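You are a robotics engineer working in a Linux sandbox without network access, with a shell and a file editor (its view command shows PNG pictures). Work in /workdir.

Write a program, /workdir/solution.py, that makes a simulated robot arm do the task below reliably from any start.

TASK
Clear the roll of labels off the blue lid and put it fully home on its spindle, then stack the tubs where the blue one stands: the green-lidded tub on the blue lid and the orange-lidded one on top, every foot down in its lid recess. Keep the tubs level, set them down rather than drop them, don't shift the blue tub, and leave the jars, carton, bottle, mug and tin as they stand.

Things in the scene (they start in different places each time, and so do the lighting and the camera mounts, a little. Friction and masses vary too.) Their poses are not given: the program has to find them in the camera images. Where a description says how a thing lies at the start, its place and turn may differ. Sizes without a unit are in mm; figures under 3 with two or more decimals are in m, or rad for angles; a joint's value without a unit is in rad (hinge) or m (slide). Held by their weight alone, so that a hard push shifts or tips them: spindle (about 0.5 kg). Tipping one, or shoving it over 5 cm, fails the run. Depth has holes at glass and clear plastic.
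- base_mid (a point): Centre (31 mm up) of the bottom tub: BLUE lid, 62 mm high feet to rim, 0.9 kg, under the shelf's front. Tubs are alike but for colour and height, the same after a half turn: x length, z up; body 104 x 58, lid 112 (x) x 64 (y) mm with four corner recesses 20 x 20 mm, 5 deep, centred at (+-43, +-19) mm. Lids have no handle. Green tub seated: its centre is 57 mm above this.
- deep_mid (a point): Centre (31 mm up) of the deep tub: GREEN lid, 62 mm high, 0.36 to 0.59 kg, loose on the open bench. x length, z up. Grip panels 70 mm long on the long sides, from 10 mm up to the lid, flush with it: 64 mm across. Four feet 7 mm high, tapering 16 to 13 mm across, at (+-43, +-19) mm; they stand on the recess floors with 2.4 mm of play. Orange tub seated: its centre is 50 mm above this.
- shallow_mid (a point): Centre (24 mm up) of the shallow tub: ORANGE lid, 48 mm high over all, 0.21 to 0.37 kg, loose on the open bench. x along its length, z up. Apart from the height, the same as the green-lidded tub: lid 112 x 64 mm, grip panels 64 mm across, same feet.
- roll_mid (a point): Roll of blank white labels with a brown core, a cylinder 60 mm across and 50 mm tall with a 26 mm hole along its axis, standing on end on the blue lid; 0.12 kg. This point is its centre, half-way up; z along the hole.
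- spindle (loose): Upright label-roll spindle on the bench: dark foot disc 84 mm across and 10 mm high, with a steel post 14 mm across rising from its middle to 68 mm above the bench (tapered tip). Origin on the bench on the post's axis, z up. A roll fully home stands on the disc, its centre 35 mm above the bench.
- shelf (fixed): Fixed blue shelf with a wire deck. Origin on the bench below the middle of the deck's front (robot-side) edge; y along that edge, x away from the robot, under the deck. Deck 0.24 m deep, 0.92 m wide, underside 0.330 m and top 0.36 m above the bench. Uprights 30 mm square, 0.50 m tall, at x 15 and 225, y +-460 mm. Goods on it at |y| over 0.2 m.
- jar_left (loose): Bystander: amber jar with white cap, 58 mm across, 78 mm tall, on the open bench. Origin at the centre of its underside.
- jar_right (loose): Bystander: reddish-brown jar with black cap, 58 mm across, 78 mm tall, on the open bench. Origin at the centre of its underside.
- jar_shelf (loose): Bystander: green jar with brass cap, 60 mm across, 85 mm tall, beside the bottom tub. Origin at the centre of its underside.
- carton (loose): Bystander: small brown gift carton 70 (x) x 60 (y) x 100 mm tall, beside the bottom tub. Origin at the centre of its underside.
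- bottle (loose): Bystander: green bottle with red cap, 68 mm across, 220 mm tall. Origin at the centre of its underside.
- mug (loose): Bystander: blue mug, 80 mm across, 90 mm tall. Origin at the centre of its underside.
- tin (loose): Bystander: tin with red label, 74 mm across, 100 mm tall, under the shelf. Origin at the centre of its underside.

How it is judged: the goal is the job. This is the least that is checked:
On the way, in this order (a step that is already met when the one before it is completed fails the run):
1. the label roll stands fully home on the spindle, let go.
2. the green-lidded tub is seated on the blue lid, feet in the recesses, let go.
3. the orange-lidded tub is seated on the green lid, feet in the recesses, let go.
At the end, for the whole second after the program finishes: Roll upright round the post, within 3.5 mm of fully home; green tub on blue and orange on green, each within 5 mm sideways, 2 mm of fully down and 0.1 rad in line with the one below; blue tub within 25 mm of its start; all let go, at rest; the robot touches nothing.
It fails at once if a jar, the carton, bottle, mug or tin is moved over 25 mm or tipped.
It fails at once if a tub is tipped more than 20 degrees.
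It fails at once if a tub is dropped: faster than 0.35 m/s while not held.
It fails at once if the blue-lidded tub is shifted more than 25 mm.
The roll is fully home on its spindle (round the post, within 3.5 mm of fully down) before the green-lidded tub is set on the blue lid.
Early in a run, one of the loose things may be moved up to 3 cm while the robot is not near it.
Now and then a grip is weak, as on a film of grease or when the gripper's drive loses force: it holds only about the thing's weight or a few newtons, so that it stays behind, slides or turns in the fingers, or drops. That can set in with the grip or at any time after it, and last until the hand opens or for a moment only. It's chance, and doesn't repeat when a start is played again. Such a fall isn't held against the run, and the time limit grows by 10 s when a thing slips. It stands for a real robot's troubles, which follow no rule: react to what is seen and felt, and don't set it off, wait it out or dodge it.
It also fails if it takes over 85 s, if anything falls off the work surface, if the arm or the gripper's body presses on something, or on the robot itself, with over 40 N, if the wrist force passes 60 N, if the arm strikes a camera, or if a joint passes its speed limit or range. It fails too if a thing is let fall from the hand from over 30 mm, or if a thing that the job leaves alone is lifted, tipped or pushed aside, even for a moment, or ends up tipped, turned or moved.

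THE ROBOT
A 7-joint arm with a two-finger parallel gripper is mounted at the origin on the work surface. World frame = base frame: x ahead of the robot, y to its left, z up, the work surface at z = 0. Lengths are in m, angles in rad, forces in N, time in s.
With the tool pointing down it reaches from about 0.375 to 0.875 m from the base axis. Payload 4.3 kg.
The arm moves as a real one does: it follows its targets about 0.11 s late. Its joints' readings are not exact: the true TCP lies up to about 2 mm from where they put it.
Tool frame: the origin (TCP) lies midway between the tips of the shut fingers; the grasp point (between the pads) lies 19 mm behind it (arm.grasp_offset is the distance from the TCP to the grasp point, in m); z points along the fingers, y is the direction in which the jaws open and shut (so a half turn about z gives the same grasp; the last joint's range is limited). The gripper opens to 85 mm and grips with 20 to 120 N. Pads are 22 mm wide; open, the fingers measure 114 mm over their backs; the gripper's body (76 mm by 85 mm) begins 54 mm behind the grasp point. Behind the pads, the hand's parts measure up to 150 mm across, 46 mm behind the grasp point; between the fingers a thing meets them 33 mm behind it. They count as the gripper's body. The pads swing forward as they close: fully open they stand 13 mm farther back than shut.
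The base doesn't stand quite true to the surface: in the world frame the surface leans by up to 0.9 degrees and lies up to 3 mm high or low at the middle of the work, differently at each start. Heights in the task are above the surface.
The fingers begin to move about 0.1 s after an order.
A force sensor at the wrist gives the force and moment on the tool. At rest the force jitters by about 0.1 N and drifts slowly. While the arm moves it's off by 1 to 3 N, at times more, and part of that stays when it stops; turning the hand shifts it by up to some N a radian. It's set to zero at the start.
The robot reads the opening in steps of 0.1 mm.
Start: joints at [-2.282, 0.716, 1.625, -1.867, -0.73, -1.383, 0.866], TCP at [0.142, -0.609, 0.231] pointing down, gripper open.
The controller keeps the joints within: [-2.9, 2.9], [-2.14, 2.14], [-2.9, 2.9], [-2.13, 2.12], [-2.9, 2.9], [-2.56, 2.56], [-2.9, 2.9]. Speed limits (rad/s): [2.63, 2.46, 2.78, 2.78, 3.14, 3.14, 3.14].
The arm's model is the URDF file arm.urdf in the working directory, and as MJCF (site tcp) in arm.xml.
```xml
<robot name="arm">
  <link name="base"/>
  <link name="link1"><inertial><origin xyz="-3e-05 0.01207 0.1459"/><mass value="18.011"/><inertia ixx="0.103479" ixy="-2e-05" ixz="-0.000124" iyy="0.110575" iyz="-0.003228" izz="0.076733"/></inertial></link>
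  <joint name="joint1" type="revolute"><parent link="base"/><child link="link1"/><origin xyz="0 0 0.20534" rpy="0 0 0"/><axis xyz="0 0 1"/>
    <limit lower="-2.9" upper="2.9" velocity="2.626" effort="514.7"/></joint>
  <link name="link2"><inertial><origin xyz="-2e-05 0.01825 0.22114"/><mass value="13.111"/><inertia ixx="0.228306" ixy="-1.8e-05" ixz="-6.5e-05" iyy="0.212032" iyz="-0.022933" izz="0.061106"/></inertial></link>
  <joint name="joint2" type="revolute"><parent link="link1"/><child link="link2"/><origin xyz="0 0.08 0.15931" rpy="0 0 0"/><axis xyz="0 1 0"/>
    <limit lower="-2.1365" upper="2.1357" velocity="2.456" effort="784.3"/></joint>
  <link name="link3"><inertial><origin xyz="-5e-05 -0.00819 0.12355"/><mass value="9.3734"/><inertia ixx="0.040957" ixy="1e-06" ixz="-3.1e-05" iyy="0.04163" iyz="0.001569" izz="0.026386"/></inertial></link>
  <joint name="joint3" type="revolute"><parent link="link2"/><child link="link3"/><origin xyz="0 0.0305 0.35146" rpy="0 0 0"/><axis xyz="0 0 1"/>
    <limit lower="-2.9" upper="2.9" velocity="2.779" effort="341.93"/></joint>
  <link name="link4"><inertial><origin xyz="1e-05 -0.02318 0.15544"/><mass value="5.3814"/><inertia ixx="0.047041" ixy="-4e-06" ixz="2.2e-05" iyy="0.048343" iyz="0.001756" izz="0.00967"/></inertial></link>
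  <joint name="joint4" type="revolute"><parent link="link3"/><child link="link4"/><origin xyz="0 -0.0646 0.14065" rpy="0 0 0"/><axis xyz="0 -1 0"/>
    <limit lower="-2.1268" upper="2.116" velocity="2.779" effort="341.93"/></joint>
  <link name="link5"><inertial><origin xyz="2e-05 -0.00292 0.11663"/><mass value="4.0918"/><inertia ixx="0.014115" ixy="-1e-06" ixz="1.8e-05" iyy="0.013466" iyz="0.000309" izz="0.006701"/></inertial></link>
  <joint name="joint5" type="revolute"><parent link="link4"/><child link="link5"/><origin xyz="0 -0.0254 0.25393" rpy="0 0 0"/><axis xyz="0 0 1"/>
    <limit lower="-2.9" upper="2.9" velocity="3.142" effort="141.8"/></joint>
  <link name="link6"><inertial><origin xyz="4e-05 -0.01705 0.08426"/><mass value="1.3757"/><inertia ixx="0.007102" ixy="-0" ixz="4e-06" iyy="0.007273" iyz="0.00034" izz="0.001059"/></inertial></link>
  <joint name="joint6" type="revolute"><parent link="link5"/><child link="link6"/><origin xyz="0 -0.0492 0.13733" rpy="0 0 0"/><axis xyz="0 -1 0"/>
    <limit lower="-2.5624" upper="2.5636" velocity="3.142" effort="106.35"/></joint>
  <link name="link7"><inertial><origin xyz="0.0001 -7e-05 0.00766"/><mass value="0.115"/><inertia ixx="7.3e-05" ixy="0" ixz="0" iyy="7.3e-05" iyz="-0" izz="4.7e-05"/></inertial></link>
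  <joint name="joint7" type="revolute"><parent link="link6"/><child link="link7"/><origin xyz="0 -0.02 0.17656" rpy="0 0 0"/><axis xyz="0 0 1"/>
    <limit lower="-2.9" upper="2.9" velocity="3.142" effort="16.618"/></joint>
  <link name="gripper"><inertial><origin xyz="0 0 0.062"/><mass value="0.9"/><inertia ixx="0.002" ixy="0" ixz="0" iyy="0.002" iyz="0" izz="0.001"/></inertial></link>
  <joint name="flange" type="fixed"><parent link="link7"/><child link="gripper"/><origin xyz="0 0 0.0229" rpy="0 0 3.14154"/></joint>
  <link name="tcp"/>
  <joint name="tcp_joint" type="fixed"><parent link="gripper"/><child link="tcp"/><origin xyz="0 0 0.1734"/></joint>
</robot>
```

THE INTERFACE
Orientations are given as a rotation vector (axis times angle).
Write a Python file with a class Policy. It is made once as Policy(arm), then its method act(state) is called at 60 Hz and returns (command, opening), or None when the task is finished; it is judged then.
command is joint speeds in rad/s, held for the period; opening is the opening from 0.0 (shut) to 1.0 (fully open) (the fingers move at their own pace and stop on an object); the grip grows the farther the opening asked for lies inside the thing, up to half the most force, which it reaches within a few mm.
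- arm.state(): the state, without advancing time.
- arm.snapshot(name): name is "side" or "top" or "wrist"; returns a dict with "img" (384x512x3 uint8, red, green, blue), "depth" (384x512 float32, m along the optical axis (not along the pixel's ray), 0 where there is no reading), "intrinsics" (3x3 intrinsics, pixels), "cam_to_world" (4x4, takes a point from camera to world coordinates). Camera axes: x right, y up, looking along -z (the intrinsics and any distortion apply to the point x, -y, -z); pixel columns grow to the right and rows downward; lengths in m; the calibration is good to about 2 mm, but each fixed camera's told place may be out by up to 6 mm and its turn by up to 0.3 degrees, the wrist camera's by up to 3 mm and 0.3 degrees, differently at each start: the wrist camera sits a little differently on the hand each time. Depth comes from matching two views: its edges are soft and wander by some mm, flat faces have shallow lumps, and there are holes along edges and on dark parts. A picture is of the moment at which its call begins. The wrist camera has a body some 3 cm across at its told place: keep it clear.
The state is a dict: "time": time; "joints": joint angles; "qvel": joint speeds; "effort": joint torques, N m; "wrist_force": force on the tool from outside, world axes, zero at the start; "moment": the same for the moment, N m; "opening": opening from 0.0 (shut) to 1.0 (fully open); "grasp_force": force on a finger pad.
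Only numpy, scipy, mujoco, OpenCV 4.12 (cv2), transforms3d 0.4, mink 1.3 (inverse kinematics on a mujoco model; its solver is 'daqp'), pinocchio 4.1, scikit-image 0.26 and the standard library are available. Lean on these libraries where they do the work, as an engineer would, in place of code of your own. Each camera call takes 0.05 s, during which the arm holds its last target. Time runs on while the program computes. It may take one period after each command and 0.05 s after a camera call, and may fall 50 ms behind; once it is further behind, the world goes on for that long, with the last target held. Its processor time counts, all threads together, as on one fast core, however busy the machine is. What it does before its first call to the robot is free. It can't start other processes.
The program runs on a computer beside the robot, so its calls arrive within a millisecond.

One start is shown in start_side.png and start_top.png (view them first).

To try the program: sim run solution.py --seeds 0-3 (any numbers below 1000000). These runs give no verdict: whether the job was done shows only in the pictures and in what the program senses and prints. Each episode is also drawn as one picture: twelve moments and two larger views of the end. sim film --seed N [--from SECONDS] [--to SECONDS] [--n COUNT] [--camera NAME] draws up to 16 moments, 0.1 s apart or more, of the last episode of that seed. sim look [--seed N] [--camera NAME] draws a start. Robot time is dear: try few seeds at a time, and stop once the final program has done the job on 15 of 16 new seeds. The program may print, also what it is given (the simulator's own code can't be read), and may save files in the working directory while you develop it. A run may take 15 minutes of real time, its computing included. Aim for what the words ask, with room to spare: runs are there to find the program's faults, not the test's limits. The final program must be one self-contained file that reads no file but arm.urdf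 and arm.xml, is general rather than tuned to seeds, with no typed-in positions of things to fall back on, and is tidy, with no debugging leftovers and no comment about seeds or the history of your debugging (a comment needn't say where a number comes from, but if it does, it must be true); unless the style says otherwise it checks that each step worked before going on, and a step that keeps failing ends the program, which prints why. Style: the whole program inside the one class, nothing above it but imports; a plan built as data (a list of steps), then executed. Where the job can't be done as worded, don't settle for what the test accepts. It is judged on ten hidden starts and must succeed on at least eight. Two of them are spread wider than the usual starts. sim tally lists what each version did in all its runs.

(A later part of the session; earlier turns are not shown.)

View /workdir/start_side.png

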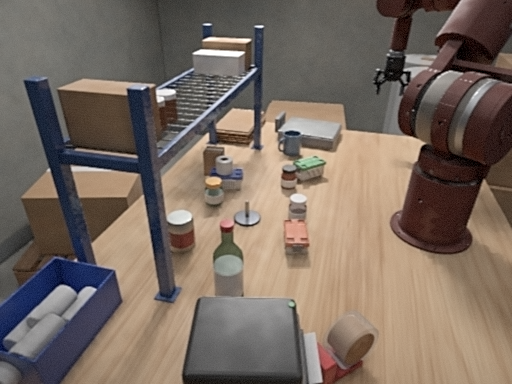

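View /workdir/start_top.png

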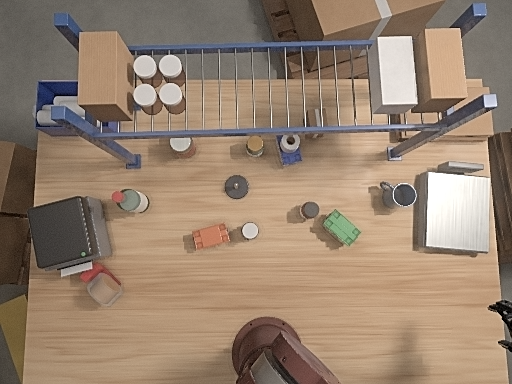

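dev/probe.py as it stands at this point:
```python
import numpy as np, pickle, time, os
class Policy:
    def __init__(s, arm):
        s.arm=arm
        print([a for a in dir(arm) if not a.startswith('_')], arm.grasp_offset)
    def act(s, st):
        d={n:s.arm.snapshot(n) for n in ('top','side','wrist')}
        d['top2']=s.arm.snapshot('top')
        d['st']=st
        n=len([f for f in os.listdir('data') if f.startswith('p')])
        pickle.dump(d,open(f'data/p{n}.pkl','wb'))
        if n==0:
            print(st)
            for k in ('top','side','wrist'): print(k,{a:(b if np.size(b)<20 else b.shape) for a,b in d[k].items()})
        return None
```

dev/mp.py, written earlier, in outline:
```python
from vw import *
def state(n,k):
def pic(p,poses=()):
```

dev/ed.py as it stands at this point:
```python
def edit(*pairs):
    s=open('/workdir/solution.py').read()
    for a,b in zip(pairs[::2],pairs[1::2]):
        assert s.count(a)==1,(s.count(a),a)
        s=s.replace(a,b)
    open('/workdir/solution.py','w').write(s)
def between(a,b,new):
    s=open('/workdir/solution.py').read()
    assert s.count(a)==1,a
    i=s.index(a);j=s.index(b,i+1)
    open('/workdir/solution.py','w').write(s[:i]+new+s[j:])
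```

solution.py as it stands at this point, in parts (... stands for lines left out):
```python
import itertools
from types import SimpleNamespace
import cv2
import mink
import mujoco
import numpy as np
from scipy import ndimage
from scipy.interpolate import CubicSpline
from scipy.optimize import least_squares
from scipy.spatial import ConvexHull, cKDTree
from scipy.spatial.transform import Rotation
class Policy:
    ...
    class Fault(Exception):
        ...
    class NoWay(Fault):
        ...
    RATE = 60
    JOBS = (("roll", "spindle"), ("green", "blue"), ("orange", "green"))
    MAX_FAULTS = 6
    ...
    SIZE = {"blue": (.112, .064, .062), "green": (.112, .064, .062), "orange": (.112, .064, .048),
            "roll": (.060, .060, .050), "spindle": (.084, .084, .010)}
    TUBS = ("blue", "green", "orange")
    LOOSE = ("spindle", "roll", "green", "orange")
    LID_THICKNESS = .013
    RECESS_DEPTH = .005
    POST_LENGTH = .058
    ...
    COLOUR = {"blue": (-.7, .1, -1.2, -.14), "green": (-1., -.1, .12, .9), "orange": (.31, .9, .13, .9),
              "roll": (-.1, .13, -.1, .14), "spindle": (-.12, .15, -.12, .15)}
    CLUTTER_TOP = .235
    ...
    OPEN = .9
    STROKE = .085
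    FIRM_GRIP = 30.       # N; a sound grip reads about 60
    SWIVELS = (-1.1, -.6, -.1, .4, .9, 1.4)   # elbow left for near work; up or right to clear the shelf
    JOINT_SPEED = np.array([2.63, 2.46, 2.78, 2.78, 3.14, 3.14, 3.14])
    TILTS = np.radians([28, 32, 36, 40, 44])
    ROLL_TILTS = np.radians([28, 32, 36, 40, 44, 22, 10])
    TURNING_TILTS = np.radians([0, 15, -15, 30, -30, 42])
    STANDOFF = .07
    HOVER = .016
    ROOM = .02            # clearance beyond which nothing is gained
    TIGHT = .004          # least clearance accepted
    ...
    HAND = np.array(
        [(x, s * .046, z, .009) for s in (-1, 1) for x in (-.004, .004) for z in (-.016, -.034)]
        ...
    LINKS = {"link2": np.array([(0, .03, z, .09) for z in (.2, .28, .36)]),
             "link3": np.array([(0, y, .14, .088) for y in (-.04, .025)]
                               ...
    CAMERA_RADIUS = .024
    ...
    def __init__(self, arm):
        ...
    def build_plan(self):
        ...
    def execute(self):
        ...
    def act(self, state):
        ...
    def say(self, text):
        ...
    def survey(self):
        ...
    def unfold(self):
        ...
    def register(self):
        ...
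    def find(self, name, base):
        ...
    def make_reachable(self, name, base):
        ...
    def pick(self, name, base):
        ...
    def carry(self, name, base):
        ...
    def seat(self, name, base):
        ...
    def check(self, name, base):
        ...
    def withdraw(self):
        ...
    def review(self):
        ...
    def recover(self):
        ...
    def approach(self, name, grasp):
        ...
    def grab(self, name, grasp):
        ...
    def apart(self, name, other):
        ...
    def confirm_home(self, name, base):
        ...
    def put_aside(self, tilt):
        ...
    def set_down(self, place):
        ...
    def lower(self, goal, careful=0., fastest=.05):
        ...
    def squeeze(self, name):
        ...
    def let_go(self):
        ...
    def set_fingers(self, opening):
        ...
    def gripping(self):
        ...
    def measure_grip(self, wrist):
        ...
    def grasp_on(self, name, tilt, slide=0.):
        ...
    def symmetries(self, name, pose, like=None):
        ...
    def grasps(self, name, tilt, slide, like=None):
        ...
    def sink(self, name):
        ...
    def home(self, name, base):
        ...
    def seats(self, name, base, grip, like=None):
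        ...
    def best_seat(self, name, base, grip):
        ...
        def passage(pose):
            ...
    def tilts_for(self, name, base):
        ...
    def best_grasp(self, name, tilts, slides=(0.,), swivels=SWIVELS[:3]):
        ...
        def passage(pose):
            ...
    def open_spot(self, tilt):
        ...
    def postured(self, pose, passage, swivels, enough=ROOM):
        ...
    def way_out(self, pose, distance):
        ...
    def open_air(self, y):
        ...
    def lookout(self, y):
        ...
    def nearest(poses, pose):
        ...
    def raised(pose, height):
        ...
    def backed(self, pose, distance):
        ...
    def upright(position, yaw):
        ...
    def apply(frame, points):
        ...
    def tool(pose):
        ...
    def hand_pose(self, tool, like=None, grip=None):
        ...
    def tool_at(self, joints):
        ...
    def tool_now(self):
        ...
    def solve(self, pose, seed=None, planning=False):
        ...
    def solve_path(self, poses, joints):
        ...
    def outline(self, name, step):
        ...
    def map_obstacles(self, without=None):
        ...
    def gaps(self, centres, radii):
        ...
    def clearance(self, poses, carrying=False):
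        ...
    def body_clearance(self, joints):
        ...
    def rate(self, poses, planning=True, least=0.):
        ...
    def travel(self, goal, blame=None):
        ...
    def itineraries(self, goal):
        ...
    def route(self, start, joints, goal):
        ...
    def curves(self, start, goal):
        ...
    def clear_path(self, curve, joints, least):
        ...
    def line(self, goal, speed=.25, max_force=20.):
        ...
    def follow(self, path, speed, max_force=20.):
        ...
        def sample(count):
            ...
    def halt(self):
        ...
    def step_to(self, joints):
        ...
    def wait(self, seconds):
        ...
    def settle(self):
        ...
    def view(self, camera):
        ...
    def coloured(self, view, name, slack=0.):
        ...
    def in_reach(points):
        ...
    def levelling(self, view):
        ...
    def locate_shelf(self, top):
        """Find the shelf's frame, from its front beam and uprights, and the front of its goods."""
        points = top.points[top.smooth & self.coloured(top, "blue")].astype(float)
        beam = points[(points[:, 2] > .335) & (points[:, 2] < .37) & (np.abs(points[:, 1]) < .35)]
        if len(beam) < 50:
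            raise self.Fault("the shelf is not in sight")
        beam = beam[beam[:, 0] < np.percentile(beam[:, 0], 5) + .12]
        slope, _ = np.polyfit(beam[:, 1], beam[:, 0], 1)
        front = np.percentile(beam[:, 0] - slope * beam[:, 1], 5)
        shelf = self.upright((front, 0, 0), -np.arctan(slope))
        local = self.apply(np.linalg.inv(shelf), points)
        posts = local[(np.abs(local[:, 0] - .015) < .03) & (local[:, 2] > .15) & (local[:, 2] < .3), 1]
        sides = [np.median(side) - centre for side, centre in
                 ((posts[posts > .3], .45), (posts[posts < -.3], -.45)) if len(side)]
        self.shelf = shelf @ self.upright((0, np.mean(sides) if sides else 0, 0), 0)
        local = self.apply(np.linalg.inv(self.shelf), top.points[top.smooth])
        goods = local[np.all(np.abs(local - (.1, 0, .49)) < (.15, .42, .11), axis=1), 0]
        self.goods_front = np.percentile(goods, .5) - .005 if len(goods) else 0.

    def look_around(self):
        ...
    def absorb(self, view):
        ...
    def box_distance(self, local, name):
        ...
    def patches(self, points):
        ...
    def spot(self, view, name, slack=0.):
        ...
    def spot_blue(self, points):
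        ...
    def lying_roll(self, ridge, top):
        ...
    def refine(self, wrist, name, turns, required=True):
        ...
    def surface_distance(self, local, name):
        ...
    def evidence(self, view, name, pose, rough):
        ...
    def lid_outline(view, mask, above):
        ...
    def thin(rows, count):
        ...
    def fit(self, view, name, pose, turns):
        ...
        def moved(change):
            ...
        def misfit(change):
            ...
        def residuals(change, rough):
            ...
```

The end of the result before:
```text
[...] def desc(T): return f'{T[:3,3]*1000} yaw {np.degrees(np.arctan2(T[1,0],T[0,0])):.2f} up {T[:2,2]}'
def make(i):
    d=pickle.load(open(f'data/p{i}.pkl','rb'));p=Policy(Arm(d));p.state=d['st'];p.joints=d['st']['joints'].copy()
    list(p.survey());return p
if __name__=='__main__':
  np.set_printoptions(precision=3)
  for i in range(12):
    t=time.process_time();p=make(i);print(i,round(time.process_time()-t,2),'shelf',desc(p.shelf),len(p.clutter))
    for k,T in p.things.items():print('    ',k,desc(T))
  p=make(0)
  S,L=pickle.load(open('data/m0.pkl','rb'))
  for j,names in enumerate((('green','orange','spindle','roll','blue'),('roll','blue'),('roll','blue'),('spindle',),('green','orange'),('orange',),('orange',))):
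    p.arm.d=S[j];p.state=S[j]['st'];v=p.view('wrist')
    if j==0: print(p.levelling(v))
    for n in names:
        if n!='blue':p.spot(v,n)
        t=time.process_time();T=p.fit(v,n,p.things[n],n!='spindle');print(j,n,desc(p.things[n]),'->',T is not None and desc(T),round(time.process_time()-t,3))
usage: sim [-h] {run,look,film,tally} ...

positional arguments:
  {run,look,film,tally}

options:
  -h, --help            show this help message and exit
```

```bash
cd /workdir && sim run dev/probe.py --seeds 105 | head -3; cd dev; cat > w.py <<'E'
from mp import *
p=make(12);np.set_printoptions(precision=3,suppress=True)
print('shelf',desc(p.shelf),p.goods_front)
for k,T in p.things.items():print(k,desc(T))
cv2.imwrite('pics/a.png',pic(p))
E
python w.py; cp ../pics/a.png ../pics/a1.png; cat u.py | head -40
```

View /workdir/pics/a1.png

```text
seed 105: ran (1.5 s)
  peaks (forces smoothed over 0.04 s; joint_speed as a share of its limit): {'wrist_N': 0.03, 'joint_speed': 0.0}
  printed:
shelf [569.211   0.      0.   ] yaw -10.35 up [0. 0.] -0.006356865287716993
blue [598.795  11.726  64.668] yaw -10.35 up [0. 0.]
spindle [470.541  74.749  12.001] yaw 22.08 up [0. 0.]
roll [594.435  14.713 112.804] yaw 83.12 up [0. 0.]
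green [515.164 250.453  63.171] yaw 68.95 up [0. 0.]
import numpy as np, cv2, pickle, mujoco
def cloud(s):
    K=s['intrinsics'];T=s['cam_to_world'];d=s['depth'].astype(float)
    v,u=np.mgrid[:384,:512]
    P=np.stack([(u-K[0,2])/K[0,0]*d,-(v-K[1,2])/K[1,1]*d,-d],-1)
    return P@T[:3,:3].T+T[:3,3], d>0
def zcol(z,ok,lo=-0.01,hi=0.13):
    c=cv2.applyColorMap(np.clip((z-lo)/(hi-lo)*255,0,255).astype(np.uint8),cv2.COLORMAP_TURBO);c[~ok]=0;return c
m=mujoco.MjModel.from_xml_path('/workdir/arm.xml');dd=mujoco.MjData(m)
def fk(q):
    dd.qpos[:]=q;mujoco.mj_kinematics(m,dd);T=np.eye(4);T[:3,:3]=dd.site_xmat[0].reshape(3,3);T[:3,3]=dd.site_xpos[0];return T
np.set_printoptions(precision=4,suppress=True,linewidth=160)
def load(n):
    import glob
    S=[];L=[]
    for fn in [f'/workdir/data/r{n}.pkl']+sorted(glob.glob(f'/workdir/data/x{n}_*')):
        f=open(fn,'rb')
        while True:
            try:r=pickle.load(f)
            except Exception:break
            (S if r[0]=='shot' else L).append(r[1:])
    return S,L
```

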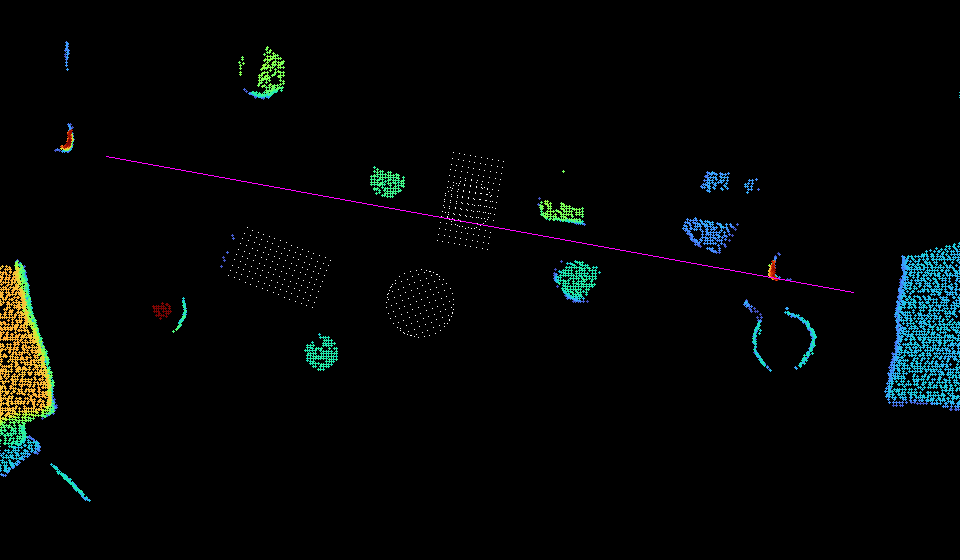

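```bash
cd /workdir/dev; cat > w.py <<'E'
from mp import *
np.set_printoptions(precision=3,suppress=True)
ims=[]
for i in range(13):
    p=make(i);top=p.overview
    print(i,'shelf',desc(p.shelf),round(p.goods_front,3),'blue local',(np.linalg.inv(p.shelf)@p.things['blue'])[:2,3],
       {k:(np.linalg.inv(p.shelf)@T)[:2,3].round(2).tolist() for k,T in p.things.items() if k in('green','orange','spindle')})
    for nm,m in (('col',top.smooth&p.coloured(top,'blue')),('any',top.smooth)):
        L=p.apply(np.linalg.inv(p.shelf),top.points[m])
        for s in (1,-1):
            q=L[(np.abs(L[:,0]-.015)<.03)&(L[:,2]>.15)&(L[:,2]<.3)&(s*L[:,1]>.3)]
            r=L[(np.abs(L[:,0]-.015)<.03)&(L[:,2]>.15)&(L[:,2]<.52)&(s*L[:,1]>.3)]
            print('     ',nm,s,len(q),np.median(q[:,1]) if len(q) else None)
    if i in(12,0):
        d=p.arm.d['top'];im=d['img'][...,::-1].copy();m=im.copy();m[p.coloured(top,'blue')&top.smooth]=(0,0,255)
        ims.append(np.hstack([m,zcol(top.points[...,2],top.valid,0,.55)]))
cv2.imwrite('pics/a.png',cv2.resize(np.vstack(ims),None,fx=1.5,fy=1.5,interpolation=cv2.INTER_NEAREST))
E
python w.py
```

View /workdir/pics/a.png

```text
0 shelf [644.305 -12.38    0.   ] yaw -3.03 up [0. 0.] 0.034 blue local [0.038 0.08 ] {'spindle': [-0.18, 0.2], 'green': [-0.19, -0.04], 'orange': [-0.21, -0.16]}
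      col 1 38 0.4493744598060449
      col -1 217 -0.4493744598060449
      any 1 173 0.4465124860071347
      any -1 224 -0.4495049528385576
1 shelf [637.939  -7.079   0.   ] yaw -2.51 up [0. 0.] 0.032 blue local [0.031 0.042] {'spindle': [-0.15, 0.02], 'green': [-0.18, 0.41], 'orange': [-0.11, -0.27]}
      col 1 0 None
      col -1 139 -0.45
      any 1 199 0.4420580382493578
      any -1 199 -0.4505748077604937
2 shelf [637.587  35.733   0.   ] yaw 2.71 up [0. 0.] 0.034 blue local [ 0.026 -0.016] {'spindle': [-0.15, 0.06], 'green': [-0.19, 0.26], 'orange': [-0.12, -0.33]}
      col 1 67 0.45034256405406903
      col -1 199 -0.45034256405406903
      any 1 191 0.44724910831483117
      any -1 204 -0.45044746823080273
3 shelf [631.642 -13.004   0.   ] yaw 0.64 up [0. 0.] 0.032 blue local [ 0.023 -0.016] {'spindle': [-0.13, -0.19], 'green': [-0.11, 0.37], 'orange': [-0.14, 0.14]}
      col 1 0 None
      col -1 52 -0.45
      any 1 159 0.43823359047688626
      any -1 146 -0.4507705672868433
4 shelf [645.504   1.106   0.   ] yaw -2.77 up [0. 0.] 0.033 blue local [ 0.032 -0.022] {'spindle': [-0.21, 0.35], 'green': [-0.22, 0.07], 'orange': [-0.06, -0.19]}
      col 1 161 0.4469572635448738
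      col -1 156 -0.44695726354487375
      any 1 170 0.4471011074891232
      any -1 203 -0.4462573641939768
5 shelf [611.878   3.018   0.   ] yaw 2.52 up [0. 0.] 0.033 blue local [ 0.022 -0.026] {'spindle': [-0.04, 0.09], 'green': [-0.15, -0.26], 'orange': [-0.07, 0.39]}
      col 1 51 0.4461440633703173
      col -1 168 -0.4461440633703173
      any 1 151 0.4445131215952077
      any -1 171 -0.44624599362260636
6 shelf [639.773  -8.484   0.   ] yaw -0.44 up [0. 0.] 0.032 blue local [0.04  0.027] {'spindle': [-0.16, -0.34], 'green': [-0.1, 0.05], 'orange': [-0.13, 0.37]}
      col 1 15 0.4480531244235985
      col -1 53 -0.4480531244235985
      any 1 201 0.4450541987353218
      any -1 217 -0.4452341095191113
7 shelf [640.934   0.      0.   ] yaw -1.41 up [0. 0.] 0.031 blue local [0.029 0.093] {'spindle': [-0.12, -0.09], 'green': [-0.06, -0.32], 'orange': [-0.13, 0.18]}
      col 1 0 None
      col -1 0 None
      any 1 181 0.47044414685103353
      any -1 228 -0.42223150215198824
8 shelf [635.154  24.089   0.   ] yaw 1.68 up [0. 0.] 0.033 blue local [ 0.033 -0.018] {'spindle': [-0.23, 0.19], 'green': [-0.21, -0.13], 'orange': [-0.12, -0.26]}
      col 1 56 0.4450897905280524
      col -1 18 -0.4450897905280525
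      any 1 149 0.44489987246544893
      any -1 171 -0.44413179179468587
9 shelf [652.532  -8.91    0.   ] yaw 1.49 up [0. 0.] 0.033 blue local [0.033 0.081] {'spindle': [-0.17, -0.39], 'green': [-0.16, 0.37], 'orange': [-0.17, 0.05]}
      col 1 4 0.4478261447015548
      col -1 183 -0.44782614470155485
      any 1 163 0.44875472187522986
      any -1 198 -0.4484137809387799
10 shelf [646.289 -12.728   0.   ] yaw -2.03 up [0. 0.] 0.033 blue local [ 0.033 -0.073] {'spindle': [-0.11, 0.11], 'green': [-0.09, 0.24], 'orange': [-0.16, -0.33]}
      col 1 33 0.44867440746649595
      col -1 220 -0.448674407466496
      any 1 154 0.44511170210068196
      any -1 220 -0.448674407466496
11 shelf [625.961   0.13    0.   ] yaw -2.75 up [0. 0.] 0.032 blue local [0.028 0.086] {'spindle': [-0.17, -0.34], 'green': [-0.15, 0.01], 'orange': [-0.19, 0.23]}
      col 1 82 0.4470322729402939
      col -1 50 -0.44703227294029385
      any 1 138 0.4474720402697502
      any -1 191 -0.44489479196884607
12 shelf [569.211   0.      0.   ] yaw -10.35 up [0. 0.] -0.006 blue local [0.027 0.017] {'spindle': [-0.11, 0.06], 'green': [-0.1, 0.24]}
      col 1 0 None
      col -1 0 None
      any 1 148 0.5247636119840108
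      any -1 154 -0.3711223241346785
```

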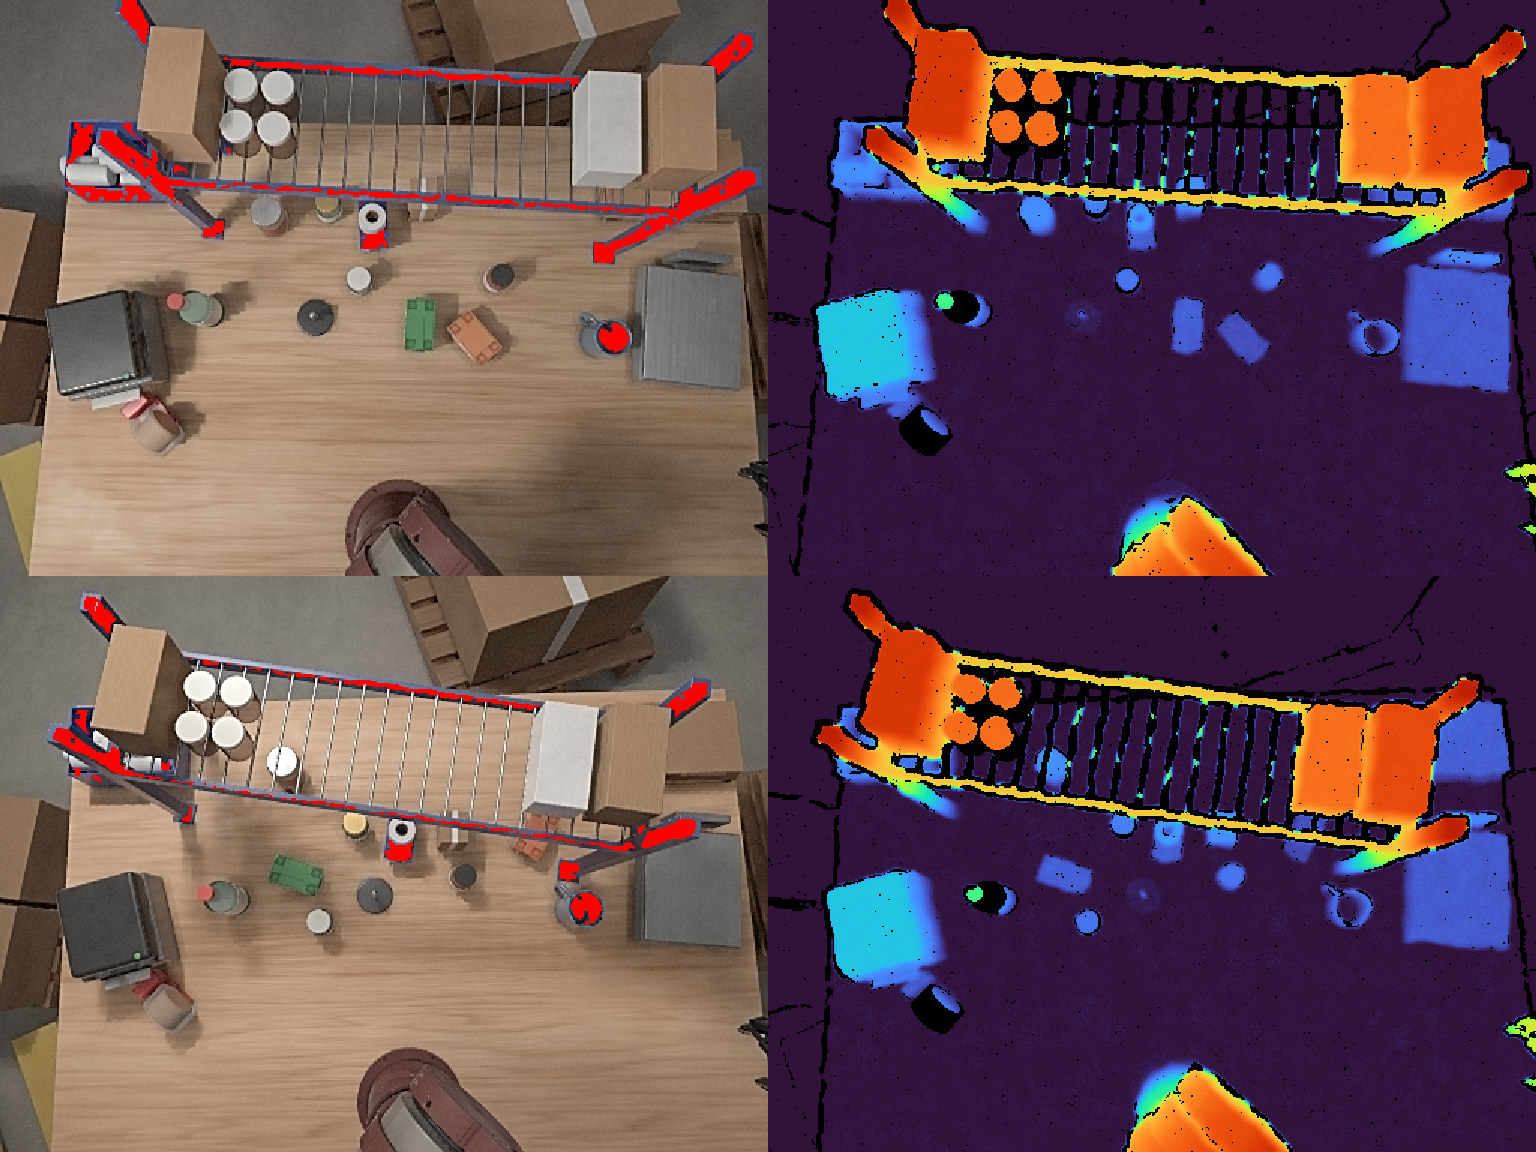

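```bash
cd /workdir/dev; python - <<'E'
from ed import *
between('''        local = self.apply(np.linalg.inv(shelf), points)
        posts''','''        goods = local''','''        local = self.apply(np.linalg.inv(shelf), top.points[top.smooth])
        posts = local[(np.abs(local[:, 0] - .015) < .03) & (local[:, 2] > self.CLUTTER_TOP) & (local[:, 2] < .315), 1]
        sides = [np.median(side) - inner_face for side, inner_face in
                 ((posts[posts > .25], .447), (posts[posts < -.25], -.447)) if len(side) > 10]
        if not sides:
            raise self.Fault("the shelf's uprights are not in sight")
        self.shelf = shelf @ self.upright((0, np.mean(sides), 0), 0)
        local[:, 1] -= np.mean(sides)
''')
E
cat > w.py <<'E'
from mp import *
np.set_printoptions(precision=3,suppress=True)
for i in range(13):
    p=make(i);top=p.overview
    L=p.apply(np.linalg.inv(p.shelf),top.points[top.smooth]);q=L[(np.abs(L[:,0]-.015)<.03)&(L[:,2]>.235)&(L[:,2]<.315),1]
    print(i,'shelf',desc(p.shelf),round(p.goods_front,3),(q>.25).sum(),(q<-.25).sum(),np.median(q[q>.25]).round(3),np.median(q[q<-.25]).round(3))
o=top.points[top.valid&p.coloured(top,'orange')&(abs(top.points[...,2]-.048)<.008)];o=o[(o[:,1]<-.2)&(o[:,1]>-.36)&(o[:,0]>.5)&(o[:,0]<.7)]
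print(len(o),cv2.minAreaRect(o[:,:2]*1000))
c,s,a=cv2.minAreaRect(o[:,:2]*1000)
p.things['orange']=p.upright((c[0]/1e3,c[1]/1e3,.048),np.radians(a)+(s[0]<s[1])*np.pi/2);print(desc(p.things['orange']))
p.absorb(top);p.map_obstacles(without='orange')
for t in (15,28,36,44,50,56):
  for sl in (0,-.018):
    for g in p.grasps('orange',np.radians(t),sl):
      if abs(g[3])>1.5:continue
      gp=p.gaps(p.apply(p.tool(g),p.hand[:,:3]),p.hand[:,3])
      print(t,sl,g[:3],np.degrees(g[3]).round(),'hand',gp.min().round(4),gp.argmin(),[round(p.rate([np.r_[g[:5],s]]),3) for s in p.SWIVELS])
cv2.imwrite('pics/a.png',pic(p,[g]))
E
python w.py
```

```text
0 shelf [644.233 -13.726   0.   ] yaw -3.03 up [0. 0.] 0.034 78 130 0.448 -0.448
1 shelf [637.757 -11.234   0.   ] yaw -2.51 up [0. 0.] 0.032 102 84 0.446 -0.446
2 shelf [637.652  34.363   0.   ] yaw 2.71 up [0. 0.] 0.034 88 104 0.448 -0.448
3 shelf [631.714 -19.375   0.   ] yaw 0.64 up [0. 0.] 0.032 86 68 0.445 -0.445
4 shelf [645.51    1.222   0.   ] yaw -2.77 up [0. 0.] 0.033 84 87 0.447 -0.447
5 shelf [611.888   2.782   0.   ] yaw 2.52 up [0. 0.] 0.033 82 82 0.446 -0.446
6 shelf [639.774  -8.287   0.   ] yaw -0.44 up [0. 0.] 0.032 106 99 0.445 -0.445
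7 shelf [641.531  24.346   0.   ] yaw -1.41 up [0. 0.] 0.033 91 113 0.447 -0.447
8 shelf [635.134  24.761   0.   ] yaw 1.68 up [0. 0.] 0.033 73 73 0.444 -0.444
9 shelf [652.492  -7.377   0.   ] yaw 1.49 up [0. 0.] 0.033 76 103 0.448 -0.448
10 shelf [646.177 -15.872   0.   ] yaw -2.03 up [0. 0.] 0.033 90 116 0.446 -0.446
11 shelf [626.01    1.165   0.   ] yaw -2.75 up [0. 0.] 0.032 63 98 0.446 -0.446
12 shelf [582.988  75.43    0.   ] yaw -10.35 up [0. 0.] 0.033 50 63 0.449 -0.449
199 ((592.62890625, -294.94921875), (60.85009002685547, 104.4288101196289), 59.006004333496094)
[ 592.629 -294.949   48.   ] yaw 149.01 up [0. 0.]
15 0 [ 0.597 -0.298  0.019] -31.0 hand -0.0128 24 [np.float64(-0.063), np.float64(-0.063), -1.0, -1.0, -1.0, -1.0]
15 -0.018 [ 0.582 -0.288  0.019] -31.0 hand -0.0111 24 [np.float64(-0.063), np.float64(-0.063), -1.0, -1.0, -1.0, -1.0]
28 0 [ 0.601 -0.3    0.019] -31.0 hand -0.0018 9 [np.float64(-0.036), -1.0, -1.0, -1.0, -1.0, -1.0]
28 -0.018 [ 0.585 -0.291  0.019] -31.0 hand 0.0026 9 [np.float64(-0.032), -1.0, -1.0, -1.0, -1.0, -1.0]
36 0 [ 0.603 -0.301  0.023] -31.0 hand -0.0029 9 [np.float64(-0.017), np.float64(-0.01), -1.0, -1.0, -1.0, -1.0]
36 -0.018 [ 0.587 -0.292  0.023] -31.0 hand 0.0052 9 [np.float64(-0.012), np.float64(0.005), -1.0, -1.0, -1.0, -1.0]
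44 0 [ 0.605 -0.302  0.03 ] -31.0 hand -0.0018 9 [np.float64(-0.002), np.float64(-0.002), -1.0, -1.0, -1.0, -1.0]
44 -0.018 [ 0.589 -0.293  0.03 ] -31.0 hand 0.0075 9 [np.float64(0.008), np.float64(0.008), -1.0, -1.0, -1.0, -1.0]
50 0 [ 0.606 -0.303  0.036] -31.0 hand -0.0001 9 [np.float64(-0.0), -1.0, -1.0, -1.0, -1.0, -1.0]
50 -0.018 [ 0.59  -0.294  0.036] -31.0 hand 0.0092 9 [np.float64(0.009), -1.0, -1.0, -1.0, -1.0, -1.0]
56 0 [ 0.607 -0.303  0.041] -31.0 hand 0.0016 9 [-1.0, -1.0, -1.0, -1.0, -1.0, -1.0]
56 -0.018 [ 0.591 -0.294  0.041] -31.0 hand 0.0106 9 [-1.0, -1.0, -1.0, -1.0, -1.0, -1.0]
```

```bash
cd /workdir/dev; cat >> w.py <<'E'
g=[g for g in p.grasps('orange',np.radians(36),0) if abs(g[3])<1.5][0]
c=p.apply(p.tool(g),p.hand[:,:3])[9];d,i=p.obstacles.query(c);print(c,d,p.obstacles.data[i]);print(p.clutter[np.linalg.norm(p.clutter[:,:2]-c[:2],axis=1)<.03])
E
python w.py | tail -25; cd ..; for s in $(seq 200 229); do sim look --seed $s --camera top; done | awk '{print $2}' > /tmp/looks; python - <<'E'
import cv2,numpy as np
L=[]
for k,f in enumerate(open('/tmp/looks').read().split()):
    im=cv2.resize(cv2.imread(f)[30:290,20:500],None,fx=.66,fy=.66,interpolation=cv2.INTER_AREA);cv2.putText(im,str(200+k),(3,165),0,.6,(0,255,255),2);L.append(im)
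cv2.imwrite('/workdir/pics/b.png',np.vstack([np.hstack(L[i:i+5]) for i in range(0,30,5)]))
E
```

View /workdir/pics/b.png

```text
4 shelf [645.51    1.222   0.   ] yaw -2.77 up [0. 0.] 0.033 84 87 0.447 -0.447
5 shelf [611.888   2.782   0.   ] yaw 2.52 up [0. 0.] 0.033 82 82 0.446 -0.446
6 shelf [639.774  -8.287   0.   ] yaw -0.44 up [0. 0.] 0.032 106 99 0.445 -0.445
7 shelf [641.531  24.346   0.   ] yaw -1.41 up [0. 0.] 0.033 91 113 0.447 -0.447
8 shelf [635.134  24.761   0.   ] yaw 1.68 up [0. 0.] 0.033 73 73 0.444 -0.444
9 shelf [652.492  -7.377   0.   ] yaw 1.49 up [0. 0.] 0.033 76 103 0.448 -0.448
10 shelf [646.177 -15.872   0.   ] yaw -2.03 up [0. 0.] 0.033 90 116 0.446 -0.446
11 shelf [626.01    1.165   0.   ] yaw -2.75 up [0. 0.] 0.032 63 98 0.446 -0.446
12 shelf [582.988  75.43    0.   ] yaw -10.35 up [0. 0.] 0.033 50 63 0.449 -0.449
199 ((592.62890625, -294.94921875), (60.85009002685547, 104.4288101196289), 59.006004333496094)
[ 592.629 -294.949   48.   ] yaw 149.01 up [0. 0.]
15 0 [ 0.597 -0.298  0.019] -31.0 hand -0.0128 24 [np.float64(-0.063), np.float64(-0.063), -1.0, -1.0, -1.0, -1.0]
15 -0.018 [ 0.582 -0.288  0.019] -31.0 hand -0.0111 24 [np.float64(-0.063), np.float64(-0.063), -1.0, -1.0, -1.0, -1.0]
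28 0 [ 0.601 -0.3    0.019] -31.0 hand -0.0018 9 [np.float64(-0.036), -1.0, -1.0, -1.0, -1.0, -1.0]
28 -0.018 [ 0.585 -0.291  0.019] -31.0 hand 0.0026 9 [np.float64(-0.032), -1.0, -1.0, -1.0, -1.0, -1.0]
36 0 [ 0.603 -0.301  0.023] -31.0 hand -0.0029 9 [np.float64(-0.017), np.float64(-0.01), -1.0, -1.0, -1.0, -1.0]
36 -0.018 [ 0.587 -0.292  0.023] -31.0 hand 0.0052 9 [np.float64(-0.012), np.float64(0.005), -1.0, -1.0, -1.0, -1.0]
44 0 [ 0.605 -0.302  0.03 ] -31.0 hand -0.0018 9 [np.float64(-0.002), np.float64(-0.002), -1.0, -1.0, -1.0, -1.0]
44 -0.018 [ 0.589 -0.293  0.03 ] -31.0 hand 0.0075 9 [np.float64(0.008), np.float64(0.008), -1.0, -1.0, -1.0, -1.0]
50 0 [ 0.606 -0.303  0.036] -31.0 hand -0.0001 9 [np.float64(-0.0), -1.0, -1.0, -1.0, -1.0, -1.0]
50 -0.018 [ 0.59  -0.294  0.036] -31.0 hand 0.0092 9 [np.float64(0.009), -1.0, -1.0, -1.0, -1.0, -1.0]
56 0 [ 0.607 -0.303  0.041] -31.0 hand 0.0016 9 [-1.0, -1.0, -1.0, -1.0, -1.0, -1.0]
56 -0.018 [ 0.591 -0.294  0.041] -31.0 hand 0.0106 9 [-1.0, -1.0, -1.0, -1.0, -1.0, -1.0]
[ 0.541 -0.33   0.076] 0.011125188552473953 [ 0.535 -0.34   0.077]
[]
```

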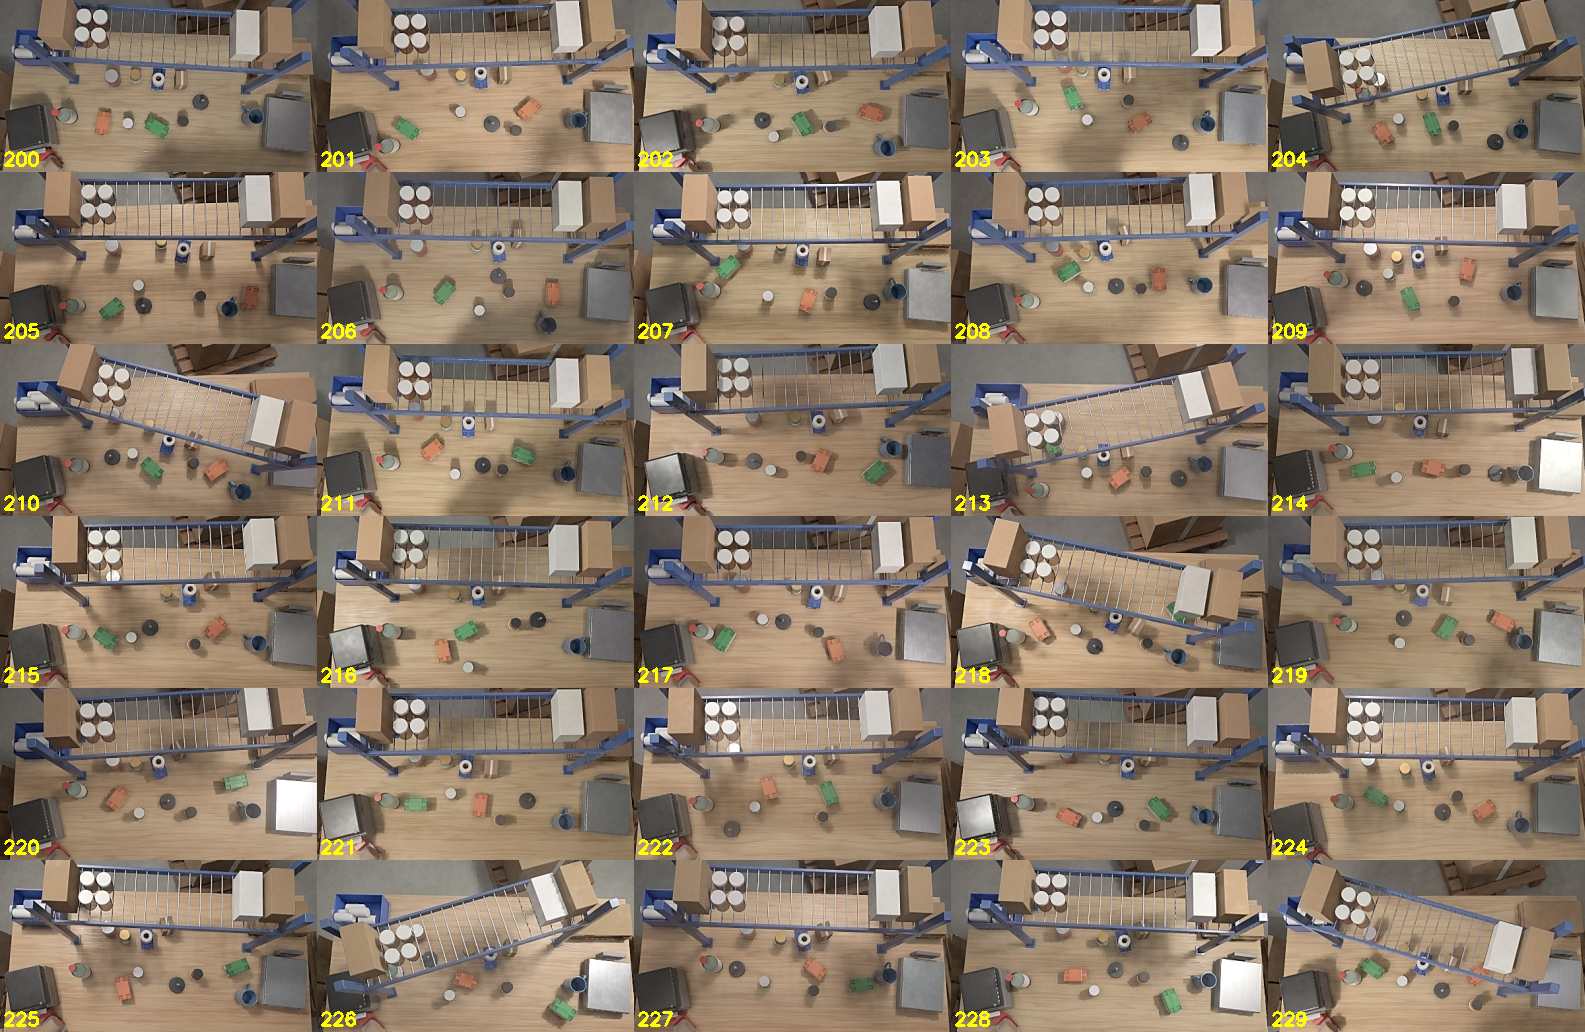

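```bash
cd /workdir; for s in $(seq 230 277); do sim look --seed $s --camera top; done | awk '{print $2}' > /tmp/looks; python - <<'E'
import cv2,numpy as np
L=[]
for k,f in enumerate(open('/tmp/looks').read().split()):
    im=cv2.resize(cv2.imread(f)[30:290,20:500],None,fx=.55,fy=.55,interpolation=cv2.INTER_AREA);cv2.putText(im,str(230+k),(3,135),0,.6,(0,255,255),2);L.append(im)
cv2.imwrite('/workdir/pics/b.png',np.vstack([np.hstack(L[i:i+6]) for i in range(0,48,6)]))
E
```

View /workdir/pics/b.png

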